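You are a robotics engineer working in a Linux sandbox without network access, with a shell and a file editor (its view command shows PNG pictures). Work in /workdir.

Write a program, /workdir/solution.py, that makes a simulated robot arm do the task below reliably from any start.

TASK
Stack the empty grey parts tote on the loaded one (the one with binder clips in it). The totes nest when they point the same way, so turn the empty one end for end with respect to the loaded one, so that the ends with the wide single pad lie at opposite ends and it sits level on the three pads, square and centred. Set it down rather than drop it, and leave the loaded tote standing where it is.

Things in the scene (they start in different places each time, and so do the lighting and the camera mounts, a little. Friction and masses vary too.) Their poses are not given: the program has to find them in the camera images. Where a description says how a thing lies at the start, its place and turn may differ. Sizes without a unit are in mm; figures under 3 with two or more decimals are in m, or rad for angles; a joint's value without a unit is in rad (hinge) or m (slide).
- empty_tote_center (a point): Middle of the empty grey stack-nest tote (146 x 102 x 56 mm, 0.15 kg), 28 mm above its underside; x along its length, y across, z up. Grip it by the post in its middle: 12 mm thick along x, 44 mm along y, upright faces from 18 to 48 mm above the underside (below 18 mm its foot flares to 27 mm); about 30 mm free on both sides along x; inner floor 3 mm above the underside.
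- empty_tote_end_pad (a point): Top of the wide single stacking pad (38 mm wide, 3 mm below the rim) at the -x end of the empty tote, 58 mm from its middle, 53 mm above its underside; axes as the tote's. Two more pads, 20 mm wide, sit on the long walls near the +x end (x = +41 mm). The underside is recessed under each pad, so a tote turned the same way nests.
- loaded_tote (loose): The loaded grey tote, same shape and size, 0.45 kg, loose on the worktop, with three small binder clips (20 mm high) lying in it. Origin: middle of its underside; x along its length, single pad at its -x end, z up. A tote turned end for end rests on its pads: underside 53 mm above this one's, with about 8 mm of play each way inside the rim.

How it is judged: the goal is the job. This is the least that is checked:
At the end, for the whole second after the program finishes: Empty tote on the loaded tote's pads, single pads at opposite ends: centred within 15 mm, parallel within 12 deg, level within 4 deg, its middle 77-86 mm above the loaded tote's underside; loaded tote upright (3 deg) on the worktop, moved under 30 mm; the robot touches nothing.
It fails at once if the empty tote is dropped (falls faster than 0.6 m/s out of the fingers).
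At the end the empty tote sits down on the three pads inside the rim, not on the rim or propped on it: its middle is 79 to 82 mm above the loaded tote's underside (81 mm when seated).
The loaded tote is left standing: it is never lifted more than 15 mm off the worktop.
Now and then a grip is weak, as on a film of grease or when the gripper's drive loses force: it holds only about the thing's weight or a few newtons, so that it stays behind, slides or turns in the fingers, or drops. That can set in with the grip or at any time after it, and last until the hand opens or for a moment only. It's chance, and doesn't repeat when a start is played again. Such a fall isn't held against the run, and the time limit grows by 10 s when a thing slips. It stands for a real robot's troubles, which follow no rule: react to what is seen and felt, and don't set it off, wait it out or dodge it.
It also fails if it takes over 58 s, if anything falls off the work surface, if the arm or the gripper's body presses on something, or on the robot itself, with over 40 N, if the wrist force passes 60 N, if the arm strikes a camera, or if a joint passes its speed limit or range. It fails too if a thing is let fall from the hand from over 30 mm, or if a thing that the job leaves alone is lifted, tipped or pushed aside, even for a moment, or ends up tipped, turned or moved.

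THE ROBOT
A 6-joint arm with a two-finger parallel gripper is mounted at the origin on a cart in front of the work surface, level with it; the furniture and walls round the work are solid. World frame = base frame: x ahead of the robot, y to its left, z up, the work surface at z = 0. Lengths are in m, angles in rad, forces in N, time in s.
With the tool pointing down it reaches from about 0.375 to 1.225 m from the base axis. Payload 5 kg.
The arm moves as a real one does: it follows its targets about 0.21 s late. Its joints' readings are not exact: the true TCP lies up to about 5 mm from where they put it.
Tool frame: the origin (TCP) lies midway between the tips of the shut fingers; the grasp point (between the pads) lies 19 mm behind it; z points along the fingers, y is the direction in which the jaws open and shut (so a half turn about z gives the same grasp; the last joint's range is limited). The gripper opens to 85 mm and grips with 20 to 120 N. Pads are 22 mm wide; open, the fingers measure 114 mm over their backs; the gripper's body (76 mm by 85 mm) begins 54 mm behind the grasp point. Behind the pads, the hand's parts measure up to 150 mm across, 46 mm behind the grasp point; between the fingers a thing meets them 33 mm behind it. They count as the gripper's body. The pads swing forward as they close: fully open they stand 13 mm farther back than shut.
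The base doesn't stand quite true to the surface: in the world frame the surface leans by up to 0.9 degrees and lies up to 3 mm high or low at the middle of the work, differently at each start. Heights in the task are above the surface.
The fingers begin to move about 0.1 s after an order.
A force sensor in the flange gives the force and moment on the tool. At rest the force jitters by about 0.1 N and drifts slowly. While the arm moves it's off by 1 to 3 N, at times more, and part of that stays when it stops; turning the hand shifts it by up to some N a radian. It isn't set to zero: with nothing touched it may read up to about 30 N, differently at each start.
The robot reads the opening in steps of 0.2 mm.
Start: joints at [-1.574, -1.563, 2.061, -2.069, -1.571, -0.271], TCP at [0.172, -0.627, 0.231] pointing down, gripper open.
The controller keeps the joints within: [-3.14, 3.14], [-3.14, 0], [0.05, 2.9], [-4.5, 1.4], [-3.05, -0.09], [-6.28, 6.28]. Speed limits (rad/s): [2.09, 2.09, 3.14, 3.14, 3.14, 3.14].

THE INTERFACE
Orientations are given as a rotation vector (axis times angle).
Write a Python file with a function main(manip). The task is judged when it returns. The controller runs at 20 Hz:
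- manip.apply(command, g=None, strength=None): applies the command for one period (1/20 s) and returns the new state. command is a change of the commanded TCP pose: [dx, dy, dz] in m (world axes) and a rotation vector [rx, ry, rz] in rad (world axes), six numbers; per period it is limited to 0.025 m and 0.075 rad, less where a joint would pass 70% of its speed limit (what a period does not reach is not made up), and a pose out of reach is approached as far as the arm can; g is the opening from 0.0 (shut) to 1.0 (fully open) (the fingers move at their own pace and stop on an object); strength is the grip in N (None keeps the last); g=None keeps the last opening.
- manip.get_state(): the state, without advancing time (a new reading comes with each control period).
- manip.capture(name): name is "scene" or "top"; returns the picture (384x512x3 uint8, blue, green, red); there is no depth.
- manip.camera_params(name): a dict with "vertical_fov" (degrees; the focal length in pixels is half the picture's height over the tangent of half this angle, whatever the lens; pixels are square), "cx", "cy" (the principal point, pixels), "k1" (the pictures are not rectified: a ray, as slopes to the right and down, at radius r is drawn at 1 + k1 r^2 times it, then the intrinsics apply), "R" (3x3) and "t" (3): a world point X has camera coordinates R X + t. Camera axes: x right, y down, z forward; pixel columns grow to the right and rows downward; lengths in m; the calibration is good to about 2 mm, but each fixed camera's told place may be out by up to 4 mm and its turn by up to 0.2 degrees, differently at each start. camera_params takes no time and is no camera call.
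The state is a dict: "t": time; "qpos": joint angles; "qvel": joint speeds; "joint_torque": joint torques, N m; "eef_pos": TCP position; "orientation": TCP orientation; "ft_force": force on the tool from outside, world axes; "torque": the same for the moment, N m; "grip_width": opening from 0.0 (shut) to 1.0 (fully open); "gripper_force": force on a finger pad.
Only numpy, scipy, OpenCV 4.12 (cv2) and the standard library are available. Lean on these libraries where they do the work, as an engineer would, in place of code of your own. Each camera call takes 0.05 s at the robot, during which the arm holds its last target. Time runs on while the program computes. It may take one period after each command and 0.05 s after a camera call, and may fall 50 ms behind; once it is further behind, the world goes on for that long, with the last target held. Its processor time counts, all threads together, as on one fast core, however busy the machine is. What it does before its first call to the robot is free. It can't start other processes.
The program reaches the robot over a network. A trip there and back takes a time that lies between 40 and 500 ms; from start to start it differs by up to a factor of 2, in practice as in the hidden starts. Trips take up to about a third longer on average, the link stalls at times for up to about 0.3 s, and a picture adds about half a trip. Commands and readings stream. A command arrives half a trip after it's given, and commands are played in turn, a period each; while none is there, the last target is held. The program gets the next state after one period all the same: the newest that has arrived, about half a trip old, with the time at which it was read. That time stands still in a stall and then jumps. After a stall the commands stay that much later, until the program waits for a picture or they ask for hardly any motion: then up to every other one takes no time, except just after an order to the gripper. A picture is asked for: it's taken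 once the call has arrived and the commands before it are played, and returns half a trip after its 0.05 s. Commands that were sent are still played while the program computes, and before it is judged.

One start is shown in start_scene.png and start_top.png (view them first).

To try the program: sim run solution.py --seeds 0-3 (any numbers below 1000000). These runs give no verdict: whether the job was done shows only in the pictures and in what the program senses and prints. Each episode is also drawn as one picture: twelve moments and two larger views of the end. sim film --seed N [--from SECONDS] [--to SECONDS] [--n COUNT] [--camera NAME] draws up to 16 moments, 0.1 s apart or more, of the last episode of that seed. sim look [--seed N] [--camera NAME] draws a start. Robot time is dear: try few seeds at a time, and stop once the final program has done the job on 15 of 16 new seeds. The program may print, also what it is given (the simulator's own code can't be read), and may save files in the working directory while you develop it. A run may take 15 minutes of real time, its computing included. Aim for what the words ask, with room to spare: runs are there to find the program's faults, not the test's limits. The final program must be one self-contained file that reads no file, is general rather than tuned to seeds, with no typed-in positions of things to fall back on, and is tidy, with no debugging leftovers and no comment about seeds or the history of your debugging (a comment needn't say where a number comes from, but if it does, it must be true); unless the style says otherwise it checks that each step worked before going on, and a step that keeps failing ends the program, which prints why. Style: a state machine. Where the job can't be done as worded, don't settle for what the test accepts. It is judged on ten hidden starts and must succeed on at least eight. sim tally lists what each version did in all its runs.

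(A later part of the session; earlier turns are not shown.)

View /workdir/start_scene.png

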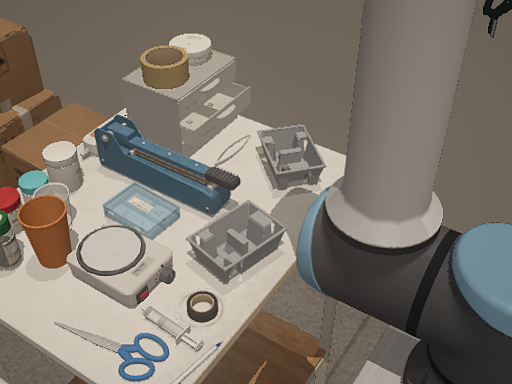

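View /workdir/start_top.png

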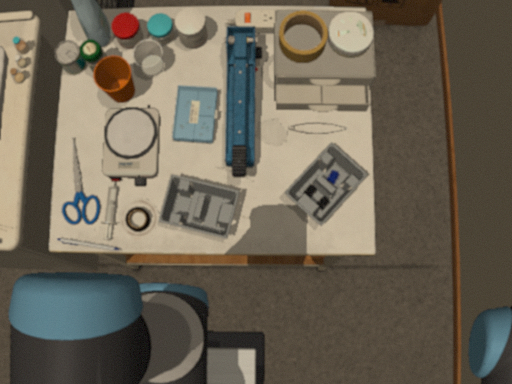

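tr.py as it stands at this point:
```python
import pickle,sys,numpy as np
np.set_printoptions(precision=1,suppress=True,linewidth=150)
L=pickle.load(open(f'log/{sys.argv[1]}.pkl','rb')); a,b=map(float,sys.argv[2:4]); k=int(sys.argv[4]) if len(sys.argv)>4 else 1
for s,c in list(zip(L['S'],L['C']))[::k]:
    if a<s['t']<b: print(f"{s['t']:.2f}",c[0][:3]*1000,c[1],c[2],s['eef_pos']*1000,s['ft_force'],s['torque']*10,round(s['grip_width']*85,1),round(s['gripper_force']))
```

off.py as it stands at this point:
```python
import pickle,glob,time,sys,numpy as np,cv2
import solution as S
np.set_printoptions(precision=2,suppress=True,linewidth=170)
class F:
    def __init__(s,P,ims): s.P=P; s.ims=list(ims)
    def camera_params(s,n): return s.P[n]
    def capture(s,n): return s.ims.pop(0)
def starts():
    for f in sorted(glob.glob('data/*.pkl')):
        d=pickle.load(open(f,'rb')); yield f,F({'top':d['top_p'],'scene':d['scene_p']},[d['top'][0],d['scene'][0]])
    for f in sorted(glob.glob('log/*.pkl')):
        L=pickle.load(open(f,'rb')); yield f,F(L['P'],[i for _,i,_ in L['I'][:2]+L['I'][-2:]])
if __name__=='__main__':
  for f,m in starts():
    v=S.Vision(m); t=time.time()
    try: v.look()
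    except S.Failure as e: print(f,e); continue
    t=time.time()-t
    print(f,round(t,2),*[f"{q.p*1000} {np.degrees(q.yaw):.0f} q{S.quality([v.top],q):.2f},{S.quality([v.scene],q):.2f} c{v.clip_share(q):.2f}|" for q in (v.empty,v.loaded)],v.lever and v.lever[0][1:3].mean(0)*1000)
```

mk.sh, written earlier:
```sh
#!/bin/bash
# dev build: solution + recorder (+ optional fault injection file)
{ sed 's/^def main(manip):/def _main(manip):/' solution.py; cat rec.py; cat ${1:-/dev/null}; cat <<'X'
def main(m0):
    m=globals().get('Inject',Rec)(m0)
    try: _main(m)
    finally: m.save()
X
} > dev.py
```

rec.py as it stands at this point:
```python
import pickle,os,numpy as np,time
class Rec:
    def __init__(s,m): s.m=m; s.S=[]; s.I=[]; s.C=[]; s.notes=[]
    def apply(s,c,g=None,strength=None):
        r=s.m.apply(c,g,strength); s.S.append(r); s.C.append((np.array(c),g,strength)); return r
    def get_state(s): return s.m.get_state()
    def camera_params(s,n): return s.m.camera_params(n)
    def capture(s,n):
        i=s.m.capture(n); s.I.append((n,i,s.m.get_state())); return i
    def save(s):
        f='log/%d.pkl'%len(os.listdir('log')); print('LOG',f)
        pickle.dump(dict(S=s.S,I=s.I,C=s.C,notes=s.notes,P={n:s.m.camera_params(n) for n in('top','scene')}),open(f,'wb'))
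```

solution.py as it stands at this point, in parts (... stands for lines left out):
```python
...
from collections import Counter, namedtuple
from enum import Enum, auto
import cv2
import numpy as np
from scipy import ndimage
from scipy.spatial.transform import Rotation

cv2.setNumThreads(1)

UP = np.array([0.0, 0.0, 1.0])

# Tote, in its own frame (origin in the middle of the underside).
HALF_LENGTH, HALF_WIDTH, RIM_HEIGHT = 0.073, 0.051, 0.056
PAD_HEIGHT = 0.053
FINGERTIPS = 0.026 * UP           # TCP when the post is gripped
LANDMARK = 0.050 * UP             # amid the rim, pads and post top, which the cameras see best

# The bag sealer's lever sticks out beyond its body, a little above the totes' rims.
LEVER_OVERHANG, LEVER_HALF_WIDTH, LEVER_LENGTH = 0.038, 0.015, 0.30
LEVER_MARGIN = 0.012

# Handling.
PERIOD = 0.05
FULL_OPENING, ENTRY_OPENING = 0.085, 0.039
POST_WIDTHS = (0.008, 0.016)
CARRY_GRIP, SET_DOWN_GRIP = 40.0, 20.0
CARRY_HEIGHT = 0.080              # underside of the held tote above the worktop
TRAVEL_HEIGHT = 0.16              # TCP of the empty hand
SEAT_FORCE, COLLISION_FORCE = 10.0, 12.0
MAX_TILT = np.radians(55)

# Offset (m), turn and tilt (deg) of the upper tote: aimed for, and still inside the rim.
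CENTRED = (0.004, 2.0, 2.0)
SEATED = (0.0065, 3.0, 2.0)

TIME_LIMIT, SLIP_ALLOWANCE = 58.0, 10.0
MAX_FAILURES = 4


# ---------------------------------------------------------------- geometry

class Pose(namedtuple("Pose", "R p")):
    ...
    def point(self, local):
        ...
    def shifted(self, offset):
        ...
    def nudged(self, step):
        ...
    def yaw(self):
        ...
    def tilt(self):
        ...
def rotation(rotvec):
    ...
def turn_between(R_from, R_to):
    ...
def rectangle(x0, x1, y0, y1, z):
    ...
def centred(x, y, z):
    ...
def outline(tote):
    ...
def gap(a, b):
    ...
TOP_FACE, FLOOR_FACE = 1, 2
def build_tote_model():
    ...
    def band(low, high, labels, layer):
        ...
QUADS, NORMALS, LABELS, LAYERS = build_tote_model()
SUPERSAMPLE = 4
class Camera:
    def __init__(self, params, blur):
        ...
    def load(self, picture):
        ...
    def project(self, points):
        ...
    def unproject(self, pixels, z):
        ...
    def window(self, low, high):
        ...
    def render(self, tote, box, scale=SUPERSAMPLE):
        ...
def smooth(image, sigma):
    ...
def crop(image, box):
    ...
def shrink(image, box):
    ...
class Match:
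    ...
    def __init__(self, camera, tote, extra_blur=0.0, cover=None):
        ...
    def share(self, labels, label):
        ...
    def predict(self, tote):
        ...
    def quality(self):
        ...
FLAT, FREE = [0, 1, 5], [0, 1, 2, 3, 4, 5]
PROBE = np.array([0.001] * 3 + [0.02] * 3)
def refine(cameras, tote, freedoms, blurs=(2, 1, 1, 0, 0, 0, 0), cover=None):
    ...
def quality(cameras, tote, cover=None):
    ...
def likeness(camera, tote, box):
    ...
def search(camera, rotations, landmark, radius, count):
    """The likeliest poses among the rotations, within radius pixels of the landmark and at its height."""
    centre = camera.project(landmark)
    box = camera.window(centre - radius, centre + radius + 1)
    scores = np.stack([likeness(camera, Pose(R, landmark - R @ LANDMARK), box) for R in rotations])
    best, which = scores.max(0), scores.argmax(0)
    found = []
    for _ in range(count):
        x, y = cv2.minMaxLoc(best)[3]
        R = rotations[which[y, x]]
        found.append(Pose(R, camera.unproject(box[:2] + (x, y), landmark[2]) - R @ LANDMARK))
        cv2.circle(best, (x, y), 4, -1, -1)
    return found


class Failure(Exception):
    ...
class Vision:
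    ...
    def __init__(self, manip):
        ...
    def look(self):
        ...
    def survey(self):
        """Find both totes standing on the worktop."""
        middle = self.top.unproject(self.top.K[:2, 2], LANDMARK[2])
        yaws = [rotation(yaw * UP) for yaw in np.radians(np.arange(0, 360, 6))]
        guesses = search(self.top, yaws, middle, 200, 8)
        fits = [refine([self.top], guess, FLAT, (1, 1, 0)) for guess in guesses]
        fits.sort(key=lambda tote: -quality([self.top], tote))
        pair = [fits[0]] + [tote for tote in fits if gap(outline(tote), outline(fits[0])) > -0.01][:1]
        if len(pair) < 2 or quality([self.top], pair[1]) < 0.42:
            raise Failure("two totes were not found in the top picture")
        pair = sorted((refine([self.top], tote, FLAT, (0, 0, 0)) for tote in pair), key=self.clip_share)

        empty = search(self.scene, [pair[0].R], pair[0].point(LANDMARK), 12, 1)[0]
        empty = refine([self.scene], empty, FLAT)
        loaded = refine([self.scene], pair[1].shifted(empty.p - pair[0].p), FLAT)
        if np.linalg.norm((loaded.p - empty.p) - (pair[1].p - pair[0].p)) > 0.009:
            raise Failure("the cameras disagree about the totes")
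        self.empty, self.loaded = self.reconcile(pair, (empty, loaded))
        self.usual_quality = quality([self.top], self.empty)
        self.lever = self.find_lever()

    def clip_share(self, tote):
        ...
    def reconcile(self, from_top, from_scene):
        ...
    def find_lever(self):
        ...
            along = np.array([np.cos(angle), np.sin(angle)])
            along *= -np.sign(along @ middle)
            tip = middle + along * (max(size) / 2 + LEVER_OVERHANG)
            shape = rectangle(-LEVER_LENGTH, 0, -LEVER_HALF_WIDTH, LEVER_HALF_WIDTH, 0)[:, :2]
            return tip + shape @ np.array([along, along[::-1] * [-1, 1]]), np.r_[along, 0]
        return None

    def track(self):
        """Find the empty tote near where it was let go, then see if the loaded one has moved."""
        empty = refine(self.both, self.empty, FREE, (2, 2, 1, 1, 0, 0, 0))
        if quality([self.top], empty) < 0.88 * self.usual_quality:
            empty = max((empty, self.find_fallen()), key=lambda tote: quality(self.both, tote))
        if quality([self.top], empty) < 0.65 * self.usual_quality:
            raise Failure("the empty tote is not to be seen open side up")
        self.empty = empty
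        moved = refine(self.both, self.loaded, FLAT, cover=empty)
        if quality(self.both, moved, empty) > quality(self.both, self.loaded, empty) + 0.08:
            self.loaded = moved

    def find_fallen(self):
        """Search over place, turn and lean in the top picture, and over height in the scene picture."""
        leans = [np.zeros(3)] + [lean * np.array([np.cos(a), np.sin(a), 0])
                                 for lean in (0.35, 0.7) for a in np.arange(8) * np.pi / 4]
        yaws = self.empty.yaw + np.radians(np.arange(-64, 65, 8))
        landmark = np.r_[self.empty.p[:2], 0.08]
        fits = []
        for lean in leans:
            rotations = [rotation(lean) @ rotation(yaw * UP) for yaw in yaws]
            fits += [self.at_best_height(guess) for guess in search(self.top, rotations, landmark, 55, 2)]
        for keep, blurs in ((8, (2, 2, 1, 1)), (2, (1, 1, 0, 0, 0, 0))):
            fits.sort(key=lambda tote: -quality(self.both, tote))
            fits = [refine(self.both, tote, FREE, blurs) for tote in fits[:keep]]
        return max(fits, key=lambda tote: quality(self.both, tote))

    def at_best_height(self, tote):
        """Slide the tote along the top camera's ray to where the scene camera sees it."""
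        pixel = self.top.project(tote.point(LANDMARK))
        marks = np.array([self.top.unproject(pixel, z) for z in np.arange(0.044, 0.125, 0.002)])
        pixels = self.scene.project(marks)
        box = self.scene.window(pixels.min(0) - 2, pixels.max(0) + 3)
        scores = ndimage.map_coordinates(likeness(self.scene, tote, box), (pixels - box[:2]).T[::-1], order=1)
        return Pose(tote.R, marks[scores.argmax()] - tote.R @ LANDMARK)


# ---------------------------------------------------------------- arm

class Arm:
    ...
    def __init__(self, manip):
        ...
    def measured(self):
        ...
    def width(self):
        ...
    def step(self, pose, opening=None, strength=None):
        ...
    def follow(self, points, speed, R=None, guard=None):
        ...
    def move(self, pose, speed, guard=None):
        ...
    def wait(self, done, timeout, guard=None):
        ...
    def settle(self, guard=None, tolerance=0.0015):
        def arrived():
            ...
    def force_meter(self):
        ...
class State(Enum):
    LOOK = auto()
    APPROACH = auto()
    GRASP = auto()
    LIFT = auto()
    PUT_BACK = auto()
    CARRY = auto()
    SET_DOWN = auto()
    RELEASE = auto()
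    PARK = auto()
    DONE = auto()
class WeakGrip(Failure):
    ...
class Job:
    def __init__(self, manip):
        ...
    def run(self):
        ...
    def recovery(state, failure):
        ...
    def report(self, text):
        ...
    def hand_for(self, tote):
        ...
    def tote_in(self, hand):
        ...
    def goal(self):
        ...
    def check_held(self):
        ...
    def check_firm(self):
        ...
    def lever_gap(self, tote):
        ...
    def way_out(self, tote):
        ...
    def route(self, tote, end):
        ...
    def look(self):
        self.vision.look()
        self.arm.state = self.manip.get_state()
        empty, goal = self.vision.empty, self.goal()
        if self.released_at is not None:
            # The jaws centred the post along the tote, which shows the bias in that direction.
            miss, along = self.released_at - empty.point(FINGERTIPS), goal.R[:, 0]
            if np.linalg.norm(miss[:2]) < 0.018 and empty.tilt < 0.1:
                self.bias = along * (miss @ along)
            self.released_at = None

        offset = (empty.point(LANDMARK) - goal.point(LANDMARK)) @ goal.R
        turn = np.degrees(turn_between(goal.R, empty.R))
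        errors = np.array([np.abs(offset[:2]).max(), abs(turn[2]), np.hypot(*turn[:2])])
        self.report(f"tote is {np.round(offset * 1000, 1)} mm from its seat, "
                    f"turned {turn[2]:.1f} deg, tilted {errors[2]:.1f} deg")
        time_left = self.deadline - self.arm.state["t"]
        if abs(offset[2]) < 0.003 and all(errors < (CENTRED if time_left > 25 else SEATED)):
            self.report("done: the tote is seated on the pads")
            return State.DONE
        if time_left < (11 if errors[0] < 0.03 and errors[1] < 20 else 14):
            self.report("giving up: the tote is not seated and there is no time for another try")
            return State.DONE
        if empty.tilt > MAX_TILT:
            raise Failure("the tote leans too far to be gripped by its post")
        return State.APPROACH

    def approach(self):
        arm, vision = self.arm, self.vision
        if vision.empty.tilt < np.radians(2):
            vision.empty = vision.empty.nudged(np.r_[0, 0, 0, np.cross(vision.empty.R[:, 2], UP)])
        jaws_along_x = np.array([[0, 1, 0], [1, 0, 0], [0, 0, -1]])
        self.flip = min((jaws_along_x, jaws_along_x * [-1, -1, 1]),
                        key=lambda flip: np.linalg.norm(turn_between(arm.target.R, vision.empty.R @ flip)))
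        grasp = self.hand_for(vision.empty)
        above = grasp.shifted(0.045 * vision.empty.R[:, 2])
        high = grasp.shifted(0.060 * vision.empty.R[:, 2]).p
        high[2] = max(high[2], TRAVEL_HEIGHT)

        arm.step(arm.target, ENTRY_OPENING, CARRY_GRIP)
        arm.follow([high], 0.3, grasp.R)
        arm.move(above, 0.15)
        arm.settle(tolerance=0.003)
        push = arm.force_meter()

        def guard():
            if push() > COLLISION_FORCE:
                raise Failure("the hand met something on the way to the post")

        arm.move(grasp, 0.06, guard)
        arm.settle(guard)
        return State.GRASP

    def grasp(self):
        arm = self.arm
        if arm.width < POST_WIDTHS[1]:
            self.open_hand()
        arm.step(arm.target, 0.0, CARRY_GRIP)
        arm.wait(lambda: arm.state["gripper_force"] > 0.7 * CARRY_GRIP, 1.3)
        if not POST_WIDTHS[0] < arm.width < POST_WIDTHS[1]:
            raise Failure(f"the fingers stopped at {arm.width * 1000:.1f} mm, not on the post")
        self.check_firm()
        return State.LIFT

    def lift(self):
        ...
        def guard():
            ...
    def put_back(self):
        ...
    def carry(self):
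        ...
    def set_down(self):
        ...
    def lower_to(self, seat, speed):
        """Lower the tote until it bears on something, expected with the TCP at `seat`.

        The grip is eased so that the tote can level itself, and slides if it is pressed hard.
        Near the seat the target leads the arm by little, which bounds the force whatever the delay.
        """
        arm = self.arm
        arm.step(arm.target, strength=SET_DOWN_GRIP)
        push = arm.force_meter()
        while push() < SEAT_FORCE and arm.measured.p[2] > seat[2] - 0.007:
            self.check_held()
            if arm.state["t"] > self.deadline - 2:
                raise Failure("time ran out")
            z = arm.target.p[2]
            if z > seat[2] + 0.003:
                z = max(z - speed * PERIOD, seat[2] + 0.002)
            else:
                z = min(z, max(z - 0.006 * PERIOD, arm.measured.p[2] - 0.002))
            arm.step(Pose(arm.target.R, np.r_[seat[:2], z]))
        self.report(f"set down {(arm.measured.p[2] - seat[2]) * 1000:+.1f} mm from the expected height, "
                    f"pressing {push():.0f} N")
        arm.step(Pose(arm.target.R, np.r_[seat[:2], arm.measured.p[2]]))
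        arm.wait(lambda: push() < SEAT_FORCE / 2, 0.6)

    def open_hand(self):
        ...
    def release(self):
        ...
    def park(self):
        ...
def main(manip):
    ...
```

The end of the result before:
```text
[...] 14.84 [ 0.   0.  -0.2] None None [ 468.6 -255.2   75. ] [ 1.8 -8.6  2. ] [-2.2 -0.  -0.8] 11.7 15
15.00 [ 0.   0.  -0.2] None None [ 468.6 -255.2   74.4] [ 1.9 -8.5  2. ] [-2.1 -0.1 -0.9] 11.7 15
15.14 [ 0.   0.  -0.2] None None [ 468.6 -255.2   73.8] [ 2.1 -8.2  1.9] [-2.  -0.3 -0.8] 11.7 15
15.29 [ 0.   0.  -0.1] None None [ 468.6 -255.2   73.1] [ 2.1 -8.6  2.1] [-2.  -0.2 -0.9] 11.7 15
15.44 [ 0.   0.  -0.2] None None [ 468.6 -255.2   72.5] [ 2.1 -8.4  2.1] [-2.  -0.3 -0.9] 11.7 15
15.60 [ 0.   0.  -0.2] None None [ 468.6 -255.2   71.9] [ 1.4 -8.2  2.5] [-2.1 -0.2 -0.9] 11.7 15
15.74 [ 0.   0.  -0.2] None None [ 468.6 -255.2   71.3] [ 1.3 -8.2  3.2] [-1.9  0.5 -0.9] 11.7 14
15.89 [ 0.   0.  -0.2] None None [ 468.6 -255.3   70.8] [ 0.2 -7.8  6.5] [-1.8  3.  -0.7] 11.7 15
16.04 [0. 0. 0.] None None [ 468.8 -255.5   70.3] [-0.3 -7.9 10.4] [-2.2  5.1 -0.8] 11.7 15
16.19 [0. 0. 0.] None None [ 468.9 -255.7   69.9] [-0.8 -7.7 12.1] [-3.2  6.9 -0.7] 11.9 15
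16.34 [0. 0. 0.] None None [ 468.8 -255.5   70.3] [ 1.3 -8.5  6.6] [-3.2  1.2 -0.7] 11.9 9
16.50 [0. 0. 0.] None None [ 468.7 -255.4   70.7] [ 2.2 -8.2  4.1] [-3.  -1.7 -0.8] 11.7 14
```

```bash
cd /workdir; python3 tr.py 3 11 14.6 4; cat > ed.py <<'E'
s=open('solution.py').read()
def rep(a,b):
    global s
    assert s.count(a)==1,a; s=s.replace(a,b); open('solution.py','w').write(s)
E
python3 - <<'E'
from ed import rep
rep('''        if not POST_WIDTHS[0] < arm.width''','''        arm.wait(lambda: False, 0.2)
        if not POST_WIDTHS[0] < arm.width''')
rep('''# Offset (m), turn and tilt (deg) of the upper tote: aimed for, and still inside the rim.
CENTRED = (0.004, 2.0, 2.0)
SEATED = (0.0065, 3.0, 2.0)
''','''# How far a corner of the upper tote's underside may be off: aimed for, and still inside the rim.
CENTRED, SEATED = 0.0045, 0.0075
LEVEL = np.radians(3.5)
''')
rep('''        turn = np.degrees(turn_between(goal.R, empty.R))
        errors = np.array([np.abs(offset[:2]).max(), abs(turn[2]), np.hypot(*turn[:2])])
        self.report(f"tote is {np.round(offset * 1000, 1)} mm from its seat, "
                    f"turned {turn[2]:.1f} deg, tilted {errors[2]:.1f} deg")
''','''        turn = turn_between(goal.R, empty.R)[2]
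        corner_error = (np.abs(offset[:2]) + abs(turn) * UNDERSIDE[::-1]).max()
        self.report(f"tote is {np.round(offset * 1000, 1)} mm from its seat, "
                    f"turned {np.degrees(turn):.1f} deg, tilted {np.degrees(empty.tilt):.1f} deg")
''')
rep('''abs(offset[2]) < 0.003 and all(errors < (CENTRED if time_left > 25 else SEATED)):''','''abs(offset[2]) < 0.0025 and empty.tilt < LEVEL and corner_error < (CENTRED if time_left > 25 else SEATED):''')
rep("(11 if errors[0] < 0.03 and errors[1] < 20 else 14)","(11 if corner_error < 0.04 else 14)")
rep("vision.empty.tilt < np.radians(2)","vision.empty.tilt < LEVEL")
rep("PAD_HEIGHT = 0.053\n","PAD_HEIGHT = 0.053\nUNDERSIDE = np.array([0.058, 0.037])    # half length and half width\n")
rep("SEAT_FORCE, COLLISION_FORCE = 10.0, 12.0","SEAT_FORCE, COLLISION_FORCE = 8.0, 12.0")
E
cat > inj.py <<'E'
class Inject(Rec):
    """lets go of the tote part-way along the carry"""
    def __init__(s,m):
        super().__init__(m); s.y0=None; s.n=None
        s.dist=float(np.random.default_rng(int(abs(m.camera_params('top')['t'][0])*1e6)).uniform(0.03,0.19))
    def apply(s,c,g=None,strength=None):
        st=s.m.get_state()
        if s.y0 is None and st['gripper_force']>25: s.y0=st['eef_pos'][1]
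        if s.y0 is not None and s.n is None and s.y0-st['eef_pos'][1]>s.dist-.06 and st['eef_pos'][2]>.1: s.n=0; print('INJECT',st['t'],s.dist)
        if s.n is not None:
            s.n+=1
            if s.n==1: g=.19
            if s.n==6: g=0.
        return super().apply(c,g,strength)
E
./mk.sh inj.py; sim run dev.py --seeds 10-13
```

```text
11.01 [0. 0. 0.] None None [ 435.5 -299.1  104.9] [  7.2   7.7 -15.2] [ 3.1 -1.1  0.9] 11.1 41
11.21 [ 0.   0.  -0.8] None None [ 435.5 -299.   104.9] [  6.9   7.5 -15.4] [ 3.  -1.   0.9] 11.1 41
11.41 [ 0.   0.  -0.8] None None [ 435.5 -299.1  104.6] [  6.9   7.1 -15.3] [ 3.  -0.9  0.9] 11.1 41
11.61 [ 0.   0.  -0.8] None None [ 435.5 -299.1  102.5] [  6.7   7.4 -14.7] [ 3.  -1.1  1. ] 11.1 41
11.81 [ 0.   0.  -0.8] None None [ 435.5 -299.1   99.6] [  7.4   7.2 -14.8] [ 2.9 -1.3  0.9] 11.1 41
12.00 [ 0.   0.  -0.8] None None [ 435.5 -299.1   96.8] [  7.7   6.9 -15. ] [ 2.8 -1.3  0.9] 11.1 41
12.21 [ 0.   0.  -0.8] None None [ 435.5 -299.1   93.6] [  7.1   7.1 -14.6] [ 2.9 -1.2  0.9] 11.1 41
12.41 [ 0.   0.  -0.8] None None [ 435.5 -299.1   90.6] [  6.3   7.6 -14.7] [ 3.  -0.9  0.9] 11.1 41
12.61 [ 0.   0.  -0.8] None None [ 435.5 -299.1   87.6] [  7.5   7.6 -14.4] [ 2.9 -1.3  1. ] 11.1 41
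12.81 [0. 0. 0.] None None [ 435.5 -299.1   84.6] [  7.9   8.3 -14.6] [ 3.1 -1.3  1. ] 11.1 41
13.01 [ 0.   0.  -0.3] None None [ 435.4 -299.    81.9] [  7.9   6.7 -14.3] [ 2.8 -1.4  0.9] 11.1 41
13.20 [ 0.   0.  -0.3] None None [ 435.4 -299.    81.1] [  7.7   7.1 -14.1] [ 2.8 -1.4  0.9] 11.1 41
13.41 [ 0.   0.  -0.2] None None [ 435.5 -299.1   80.5] [  6.9   6.8 -14.3] [ 2.8 -1.   0.8] 11.1 41
13.61 [ 0.   0.  -0.3] None None [ 435.5 -299.    79.4] [  7.    7.3 -14.2] [ 2.8 -1.1  0.9] 11.1 41
13.81 [ 0.   0.  -0.2] None None [ 435.5 -299.1   78.6] [  6.5   7.2 -12.5] [3.9 0.7 0.9] 11.1 41
14.01 [0. 0. 0.] None None [ 435.8 -299.5   78.2] [ 4.  10.4  3.3] [15.5  9.5  0.8] 11.1 43
14.21 [0. 0. 0.] None None [ 436.1 -299.9   78. ] [ 4.2 11.2  7.1] [17.6  9.1  0.8] 11.1 44
14.41 [0. 0. 0.] None None [ 435.8 -299.5   78.4] [ 7.7  6.9 -9.9] [ 2.7 -3.2  0.8] 11.1 41
seed 10: ran (48.15 s, 3.01 s of it while the program computed)
  peaks (forces smoothed over 0.04 s; joint_speed as a share of its limit): {'wrist_N': 26.73, 'joint_speed': 0.43}
  printed:
      1.2 s  tote is [  -4.3 -214.1  -51.3] mm from its seat, turned -102.9 deg, tilted 0.0 deg
    INJECT 9.525 0.14535409213812694
     10.2 s  CARRY failed: the tote slipped out of the fingers
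     15.4 s  tote is [  5.8 -22.    2. ] mm from its seat, turned -105.9 deg, tilted 3.1 deg
     26.3 s  set down +0.9 mm from the expected height, pressing 9 N
     32.6 s  tote is [-2.2  6.8 -0.5] mm from its seat, turned -0.3 deg, tilted 0.7 deg
     41.9 s  set down -0.4 mm from the expected height, pressing 10 N
     46.7 s  tote is [-0.2  0.  -0.4] mm from its seat, turned -0.3 deg, tilted 0.7 deg
     46.7 s  done: the tote is seated on the pads
    LOG log/12.pkl
seed 11: stopped at 58.00 s: out of time (58.0 s, 7.01 s of it while the program computed)
  peaks (forces smoothed over 0.04 s; joint_speed as a share of its limit): {'wrist_N': 6.17, 'joint_speed': 0.58}
  printed:
      1.2 s  tote is [-182.  -146.   -54.3] mm from its seat, turned 171.9 deg, tilted 0.0 deg
    INJECT 8.8833 0.12082606545446417
      9.5 s  CARRY failed: the tote slipped out of the fingers
     14.8 s  tote is [  0.1   2.1 -53.2] mm from its seat, turned 173.3 deg, tilted 0.0 deg
     29.3 s  set down -7.1 mm from the expected height, pressing 2 N
     36.4 s  tote is [ 14.7  -8.9 -52.9] mm from its seat, turned -5.6 deg, tilted 0.3 deg
     47.9 s  set down -7.2 mm from the expected height, pressing 1 N
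     54.1 s  tote is [  2.3  -7.6 -52.8] mm from its seat, turned 10.0 deg, tilted 0.3 deg
    LOG log/13.pkl
seed 12: ran (32.25 s, 3.17 s of it while the program computed)
  peaks (forces smoothed over 0.04 s; joint_speed as a share of its limit): {'wrist_N': 28.05, 'joint_speed': 0.57}
  printed:
      1.1 s  tote is [-183.8  -62.6  -54.1] mm from its seat, turned -118.3 deg, tilted 0.0 deg
    INJECT 8.575 0.06699452909301806
      9.2 s  CARRY failed: the tote slipped out of the fingers
     14.3 s  tote is [ -88.3 -111.   -51.5] mm from its seat, turned -115.9 deg, tilted 4.0 deg
     26.4 s  set down +0.8 mm from the expected height, pressing 14 N
     30.9 s  tote is [2.6 2.9 0.3] mm from its seat, turned -0.4 deg, tilted 0.6 deg
     30.9 s  done: the tote is seated on the pads
    LOG log/10.pkl
seed 13: ran (46.26 s, 3.1 s of it while the program computed)
  peaks (forces smoothed over 0.04 s; joint_speed as a share of its limit): {'wrist_N': 26.1, 'joint_speed': 0.67}
  printed:
      1.2 s  tote is [-129.4 -151.7  -52. ] mm from its seat, turned -128.8 deg, tilted 0.0 deg
    INJECT 9.2833 0.1259650532209165
      9.9 s  CARRY failed: the tote slipped out of the fingers
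     14.9 s  tote is [-18.  -29.2   1.9] mm from its seat, turned -127.1 deg, tilted 7.6 deg
     26.8 s  set down +0.6 mm from the expected height, pressing 9 N
     31.4 s  tote is [ 3.3  4.4 -0.6] mm from its seat, turned -0.4 deg, tilted 0.5 deg
     40.3 s  set down -0.5 mm from the expected height, pressing 11 N
     44.9 s  tote is [-0.1  0.1 -0.4] mm from its seat, turned -0.2 deg, tilted 0.5 deg
     44.9 s  done: the tote is seated on the pads
    LOG log/11.pkl
seed 10 drawn, picture: /workdir/pics/film_22_10.png
seed 11 drawn, picture: /workdir/pics/film_22_11.png
seed 12 drawn, picture: /workdir/pics/film_22_12.png
seed 13 drawn, picture: /workdir/pics/film_22_13.png
4 run
```

View /workdir/pics/film_22_11.png

```bash
cd /workdir; cat > rp.py <<'E'
# replay the looks of logs with overlays
from off import *
rows=[]
for k in sys.argv[1:]:
    L=pickle.load(open(f'log/{k}.pkl','rb')); I=L['I']; v=S.Vision(F(L['P'],[i for _,i,_ in I])); row=[]
    for j in range(min(len(I)//2,4)):
        if j:
            t=I[2*j][2]['t']; held=[s for s in L['S'] if s['t']<t and 8<s['grip_width']*85<16]
            tp=I[2*j-2][2]['t']; h=[s for s in held if s['t']>tp and s['gripper_force']>5]
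            if h:
                Ra,Rb=S.rotation(h[0]['orientation']),S.rotation(h[-1]['orientation']); R=Rb@Ra.T@v.empty.R; v.empty=S.Pose(R,held[-1]['eef_pos']-R@S.FINGERTIPS)
        t=time.time()
        try: v.look()
        except S.Failure as e: print('FAIL',e)
        print(k,j,round(time.time()-t,2),*[f"{q.p*1000} {np.degrees(q.yaw):.0f} t{np.degrees(q.tilt):.1f} q{S.quality([v.top],q,c):.2f},{S.quality([v.scene],q,c):.2f}|" for q,c in ((v.empty,None),(v.loaded,v.empty if j else None))])
        ims=[]
        for cam in v.both:
            c=cam.project(v.empty.point(S.LANDMARK)).astype(int); b=np.r_[c-[75,65],150,140]; im=cv2.resize(S.crop(cam.colour,b),None,fx=3,fy=3,interpolation=cv2.INTER_CUBIC)
            for q,col in ((v.empty,(0,255,0)),(v.loaded,(0,0,255))):
                for P in (S.centred(.073,.051,.056),S.centred(.006,.022,.048),S.rectangle(-.067,-.045,-.019,.019,.053)):
                    cv2.polylines(im,[((cam.project(q.point(P))-b[:2]+.5)*3).astype(np.int32)],True,col,1)
            ims.append(im)
        if j: row+=ims
    rows+= [np.hstack(row[i:i+2]) for i in range(0,len(row),2)]
if len(rows)%2: rows.append(rows[0]*0)
cv2.imwrite('a.png',np.vstack([np.hstack(rows[i:i+2]) for i in range(0,len(rows),2)]))
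E
OMP_NUM_THREADS=1 python3 rp.py 13 10 11
```

View /workdir/a.png

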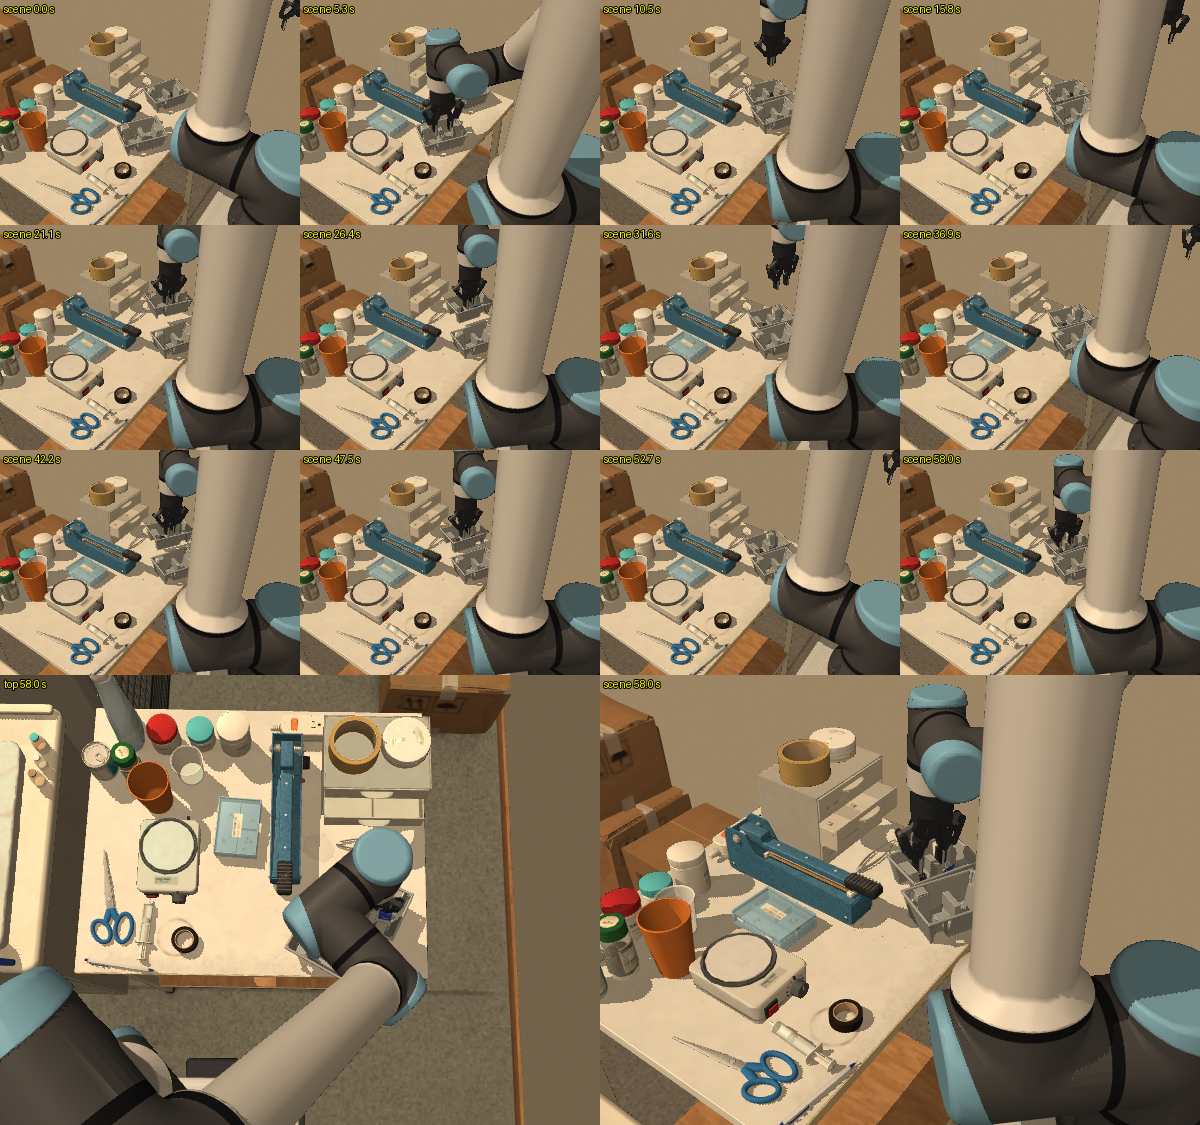

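```text
Traceback (most recent call last):
  File "/workdir/rp.py", line 5, in <module>
    L=pickle.load(open(f'log/{k}.pkl','rb')); I=L['I']; v=S.Vision(F(L['P'],[i for _,i,_ in I])); row=[]
                  ~~~~^^^^^^^^^^^^^^^^^^^^^
FileNotFoundError: [Errno 2] No such file or directory: 'log/13.pkl'
```

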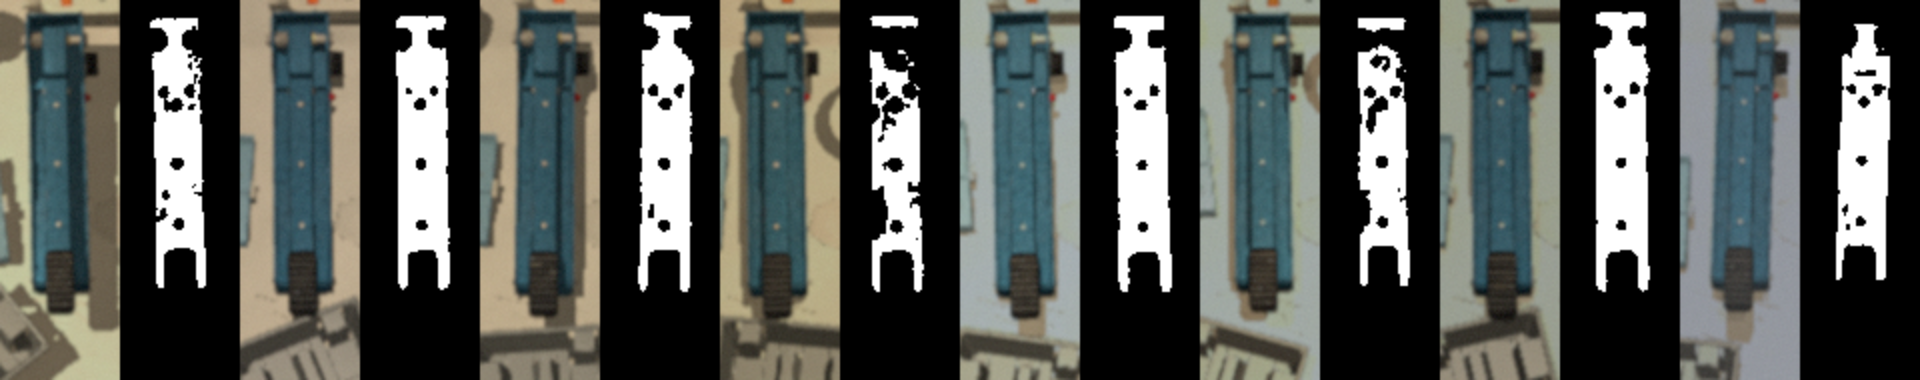

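```bash
cd /workdir; python3 - <<'E'
from ed import rep
import ed
a=ed.s.index("    def track(self):"); b=ed.s.index("    def at_best_height")
rep(ed.s[a:b],'''    def track(self):
        """Find the empty tote near where it was let go, then see if the loaded one has moved."""
        empty = refine(self.both, self.empty, FREE, (2, 2, 1, 1, 0, 0, 0))
        if self.merit(empty) < 0.8:
            empty = max([empty] + self.find_fallen(), key=self.merit)
        if self.merit(empty) < 0.55:
            raise Failure("the empty tote is not to be seen open side up")
        self.empty = empty
        moved = refine(self.both, self.loaded, FLAT, cover=empty)
        if quality(self.both, moved, empty) > quality(self.both, self.loaded, empty) + 0.08:
            self.loaded = moved

    def merit(self, tote):
        """About 1 if the empty tote is at this pose, 0 if that is impossible or it is the loaded one."""
        apart = tote.point(LANDMARK) - self.loaded.point(LANDMARK)
        if np.linalg.norm(apart[:2]) < 0.07 and apart[2] < 0.008:
            return 0.0
        return quality(self.both, tote) / self.usual_quality

    def find_fallen(self):
        """Search over place, turn and lean in the top picture, and over height in the scene picture."""
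        leans = [np.zeros(3)] + [lean * np.array([np.cos(a), np.sin(a), 0])
                                 for lean in (0.35, 0.7) for a in np.arange(8) * np.pi / 4]
        yaws = self.empty.yaw + np.radians(np.arange(-48, 49, 8))
        landmark = np.r_[self.empty.p[:2], 0.08]
        fits = []
        for lean in leans:
            rotations = [rotation(lean) @ rotation(yaw * UP) for yaw in yaws]
            fits += [self.at_best_height(guess) for guess in search(self.top, rotations, landmark, 55, 3)]
        for keep, blurs in ((8, (2, 2, 1, 1)), (2, (1, 1, 0, 0, 0, 0))):
            fits.sort(key=self.merit, reverse=True)
            fits = [refine(self.both, tote, FREE, blurs) for tote in fits[:keep]]
        return fits

''')
rep("self.usual_quality = quality([self.top], self.empty)","self.usual_quality = quality(self.both, self.empty)")
rep("cv2.circle(best, (x, y), 4, -1, -1)","cv2.circle(best, (x, y), 8, -1, -1)")
a=ed.s.index("        arm.step(arm.target, strength=SET_DOWN_GRIP)"); b=ed.s.index('        self.report(f"set down')
rep(ed.s[a:b],'''        arm.step(arm.target, 0.0, SET_DOWN_GRIP)
        push = arm.force_meter()
        while push() < SEAT_FORCE:
            self.check_held()
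            z = arm.target.p[2]
            if z < self.vision.loaded.p[2] + 0.008 or arm.state["t"] > self.deadline - 2:
                raise Failure("no support was felt under the tote")
            if z > seat[2] + 0.003 or z < seat[2] - 0.013:
                z -= speed * PERIOD
            else:
                z = min(z, max(z - 0.006 * PERIOD, arm.measured.p[2] - 0.002))
            arm.step(Pose(arm.target.R, np.r_[seat[:2], z]))
''')
s=open('rec.py').read()
s=s.replace("s.notes=[]","s.notes=[]; s.f=None").replace("f='log/%d.pkl'%len(os.listdir('log')); print('LOG',f)","if not s.f: s.f='log/%d.pkl'%(time.time_ns()//1000%10**7); print('LOG',s.f)\n        f=s.f").replace("s.m.get_state())); return i","s.m.get_state())); (n=='scene' and s.save()); return i")
open('rec.py','w').write(s)
E
./mk.sh inj.py; sim run dev.py --seeds 11,14,15,16
```

```text
seed 11: ran (40.26 s, 2.68 s of it while the program computed)
  peaks (forces smoothed over 0.04 s; joint_speed as a share of its limit): {'wrist_N': 34.68, 'joint_speed': 0.58}
  printed:
    LOG log/778594.pkl
      1.3 s  tote is [-182.  -146.   -54.3] mm from its seat, turned 171.9 deg, tilted 0.0 deg
    INJECT 8.9167 0.12082606545446417
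      9.6 s  CARRY failed: the tote slipped out of the fingers
     14.8 s  tote is [ -18.3 -115.6  -53.8] mm from its seat, turned -175.3 deg, tilted 0.2 deg
     27.3 s  set down +5.2 mm from the expected height, pressing 14 N
     33.3 s  PARK failed: the arm did not reach its target
     35.1 s  PARK failed: the arm did not reach its target
     36.9 s  PARK failed: the arm did not reach its target
     38.7 s  PARK failed: the arm did not reach its target
     38.7 s  giving up: PARK keeps failing
seed 14: ran (32.97 s, 3.02 s of it while the program computed)
  peaks (forces smoothed over 0.04 s; joint_speed as a share of its limit): {'wrist_N': 27.13, 'joint_speed': 0.59}
  printed:
    LOG log/3247241.pkl
      1.3 s  tote is [188.8  78.1 -53.3] mm from its seat, turned 94.3 deg, tilted 0.0 deg
    INJECT 9.4833 0.12467492591323985
     10.1 s  CARRY failed: the tote slipped out of the fingers
     15.3 s  tote is [36.  38.5  2.8] mm from its seat, turned 91.6 deg, tilted 0.2 deg
     26.1 s  set down +0.4 mm from the expected height, pressing 9 N
     31.6 s  tote is [1.7 1.1 0.2] mm from its seat, turned 0.2 deg, tilted 0.6 deg
     31.6 s  done: the tote is seated on the pads
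seed 15: ran (23.7 s, 8.05 s of it while the program computed)
  peaks (forces smoothed over 0.04 s; joint_speed as a share of its limit): {'wrist_N': 4.05, 'joint_speed': 0.43}
  printed:
    LOG log/3672232.pkl
      1.2 s  tote is [ 111.  -226.5  -49.4] mm from its seat, turned -104.3 deg, tilted 0.0 deg
    INJECT 8.9167 0.14421585001668116
      9.6 s  CARRY failed: the tote slipped out of the fingers
     11.9 s  LOOK failed: the empty tote is not to be seen open side up
     11.9 s  LOOK failed: the empty tote is not to be seen open side up
     11.9 s  LOOK failed: the empty tote is not to be seen open side up
     11.9 s  LOOK failed: the empty tote is not to be seen open side up
     11.9 s  giving up: LOOK keeps failing
seed 16: ran (44.9 s, 3.23 s of it while the program computed)
  peaks (forces smoothed over 0.04 s; joint_speed as a share of its limit): {'wrist_N': 25.97, 'joint_speed': 0.62}
  printed:
    LOG log/3834299.pkl
      1.1 s  tote is [250.1  17.3 -52.5] mm from its seat, turned 38.2 deg, tilted 0.0 deg
    INJECT 7.7417 0.046437540845982866
      8.4 s  CARRY failed: the tote slipped out of the fingers
     13.9 s  tote is [253.8  29.  -52.4] mm from its seat, turned 36.8 deg, tilted 0.3 deg
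     25.4 s  set down +4.7 mm from the expected height, pressing 8 N
     30.2 s  tote is [-4.6 -1.3  0.4] mm from its seat, turned -0.1 deg, tilted 0.3 deg
     38.9 s  set down +0.4 mm from the expected height, pressing 9 N
     43.5 s  tote is [ 0.1 -0.1  0.5] mm from its seat, turned -0.2 deg, tilted 0.3 deg
     43.5 s  done: the tote is seated on the pads
seed 11 drawn, picture: /workdir/pics/film_26_11.png
seed 14 drawn, picture: /workdir/pics/film_26_14.png
seed 15 drawn, picture: /workdir/pics/film_26_15.png
seed 16 drawn, picture: /workdir/pics/film_26_16.png
4 run
```

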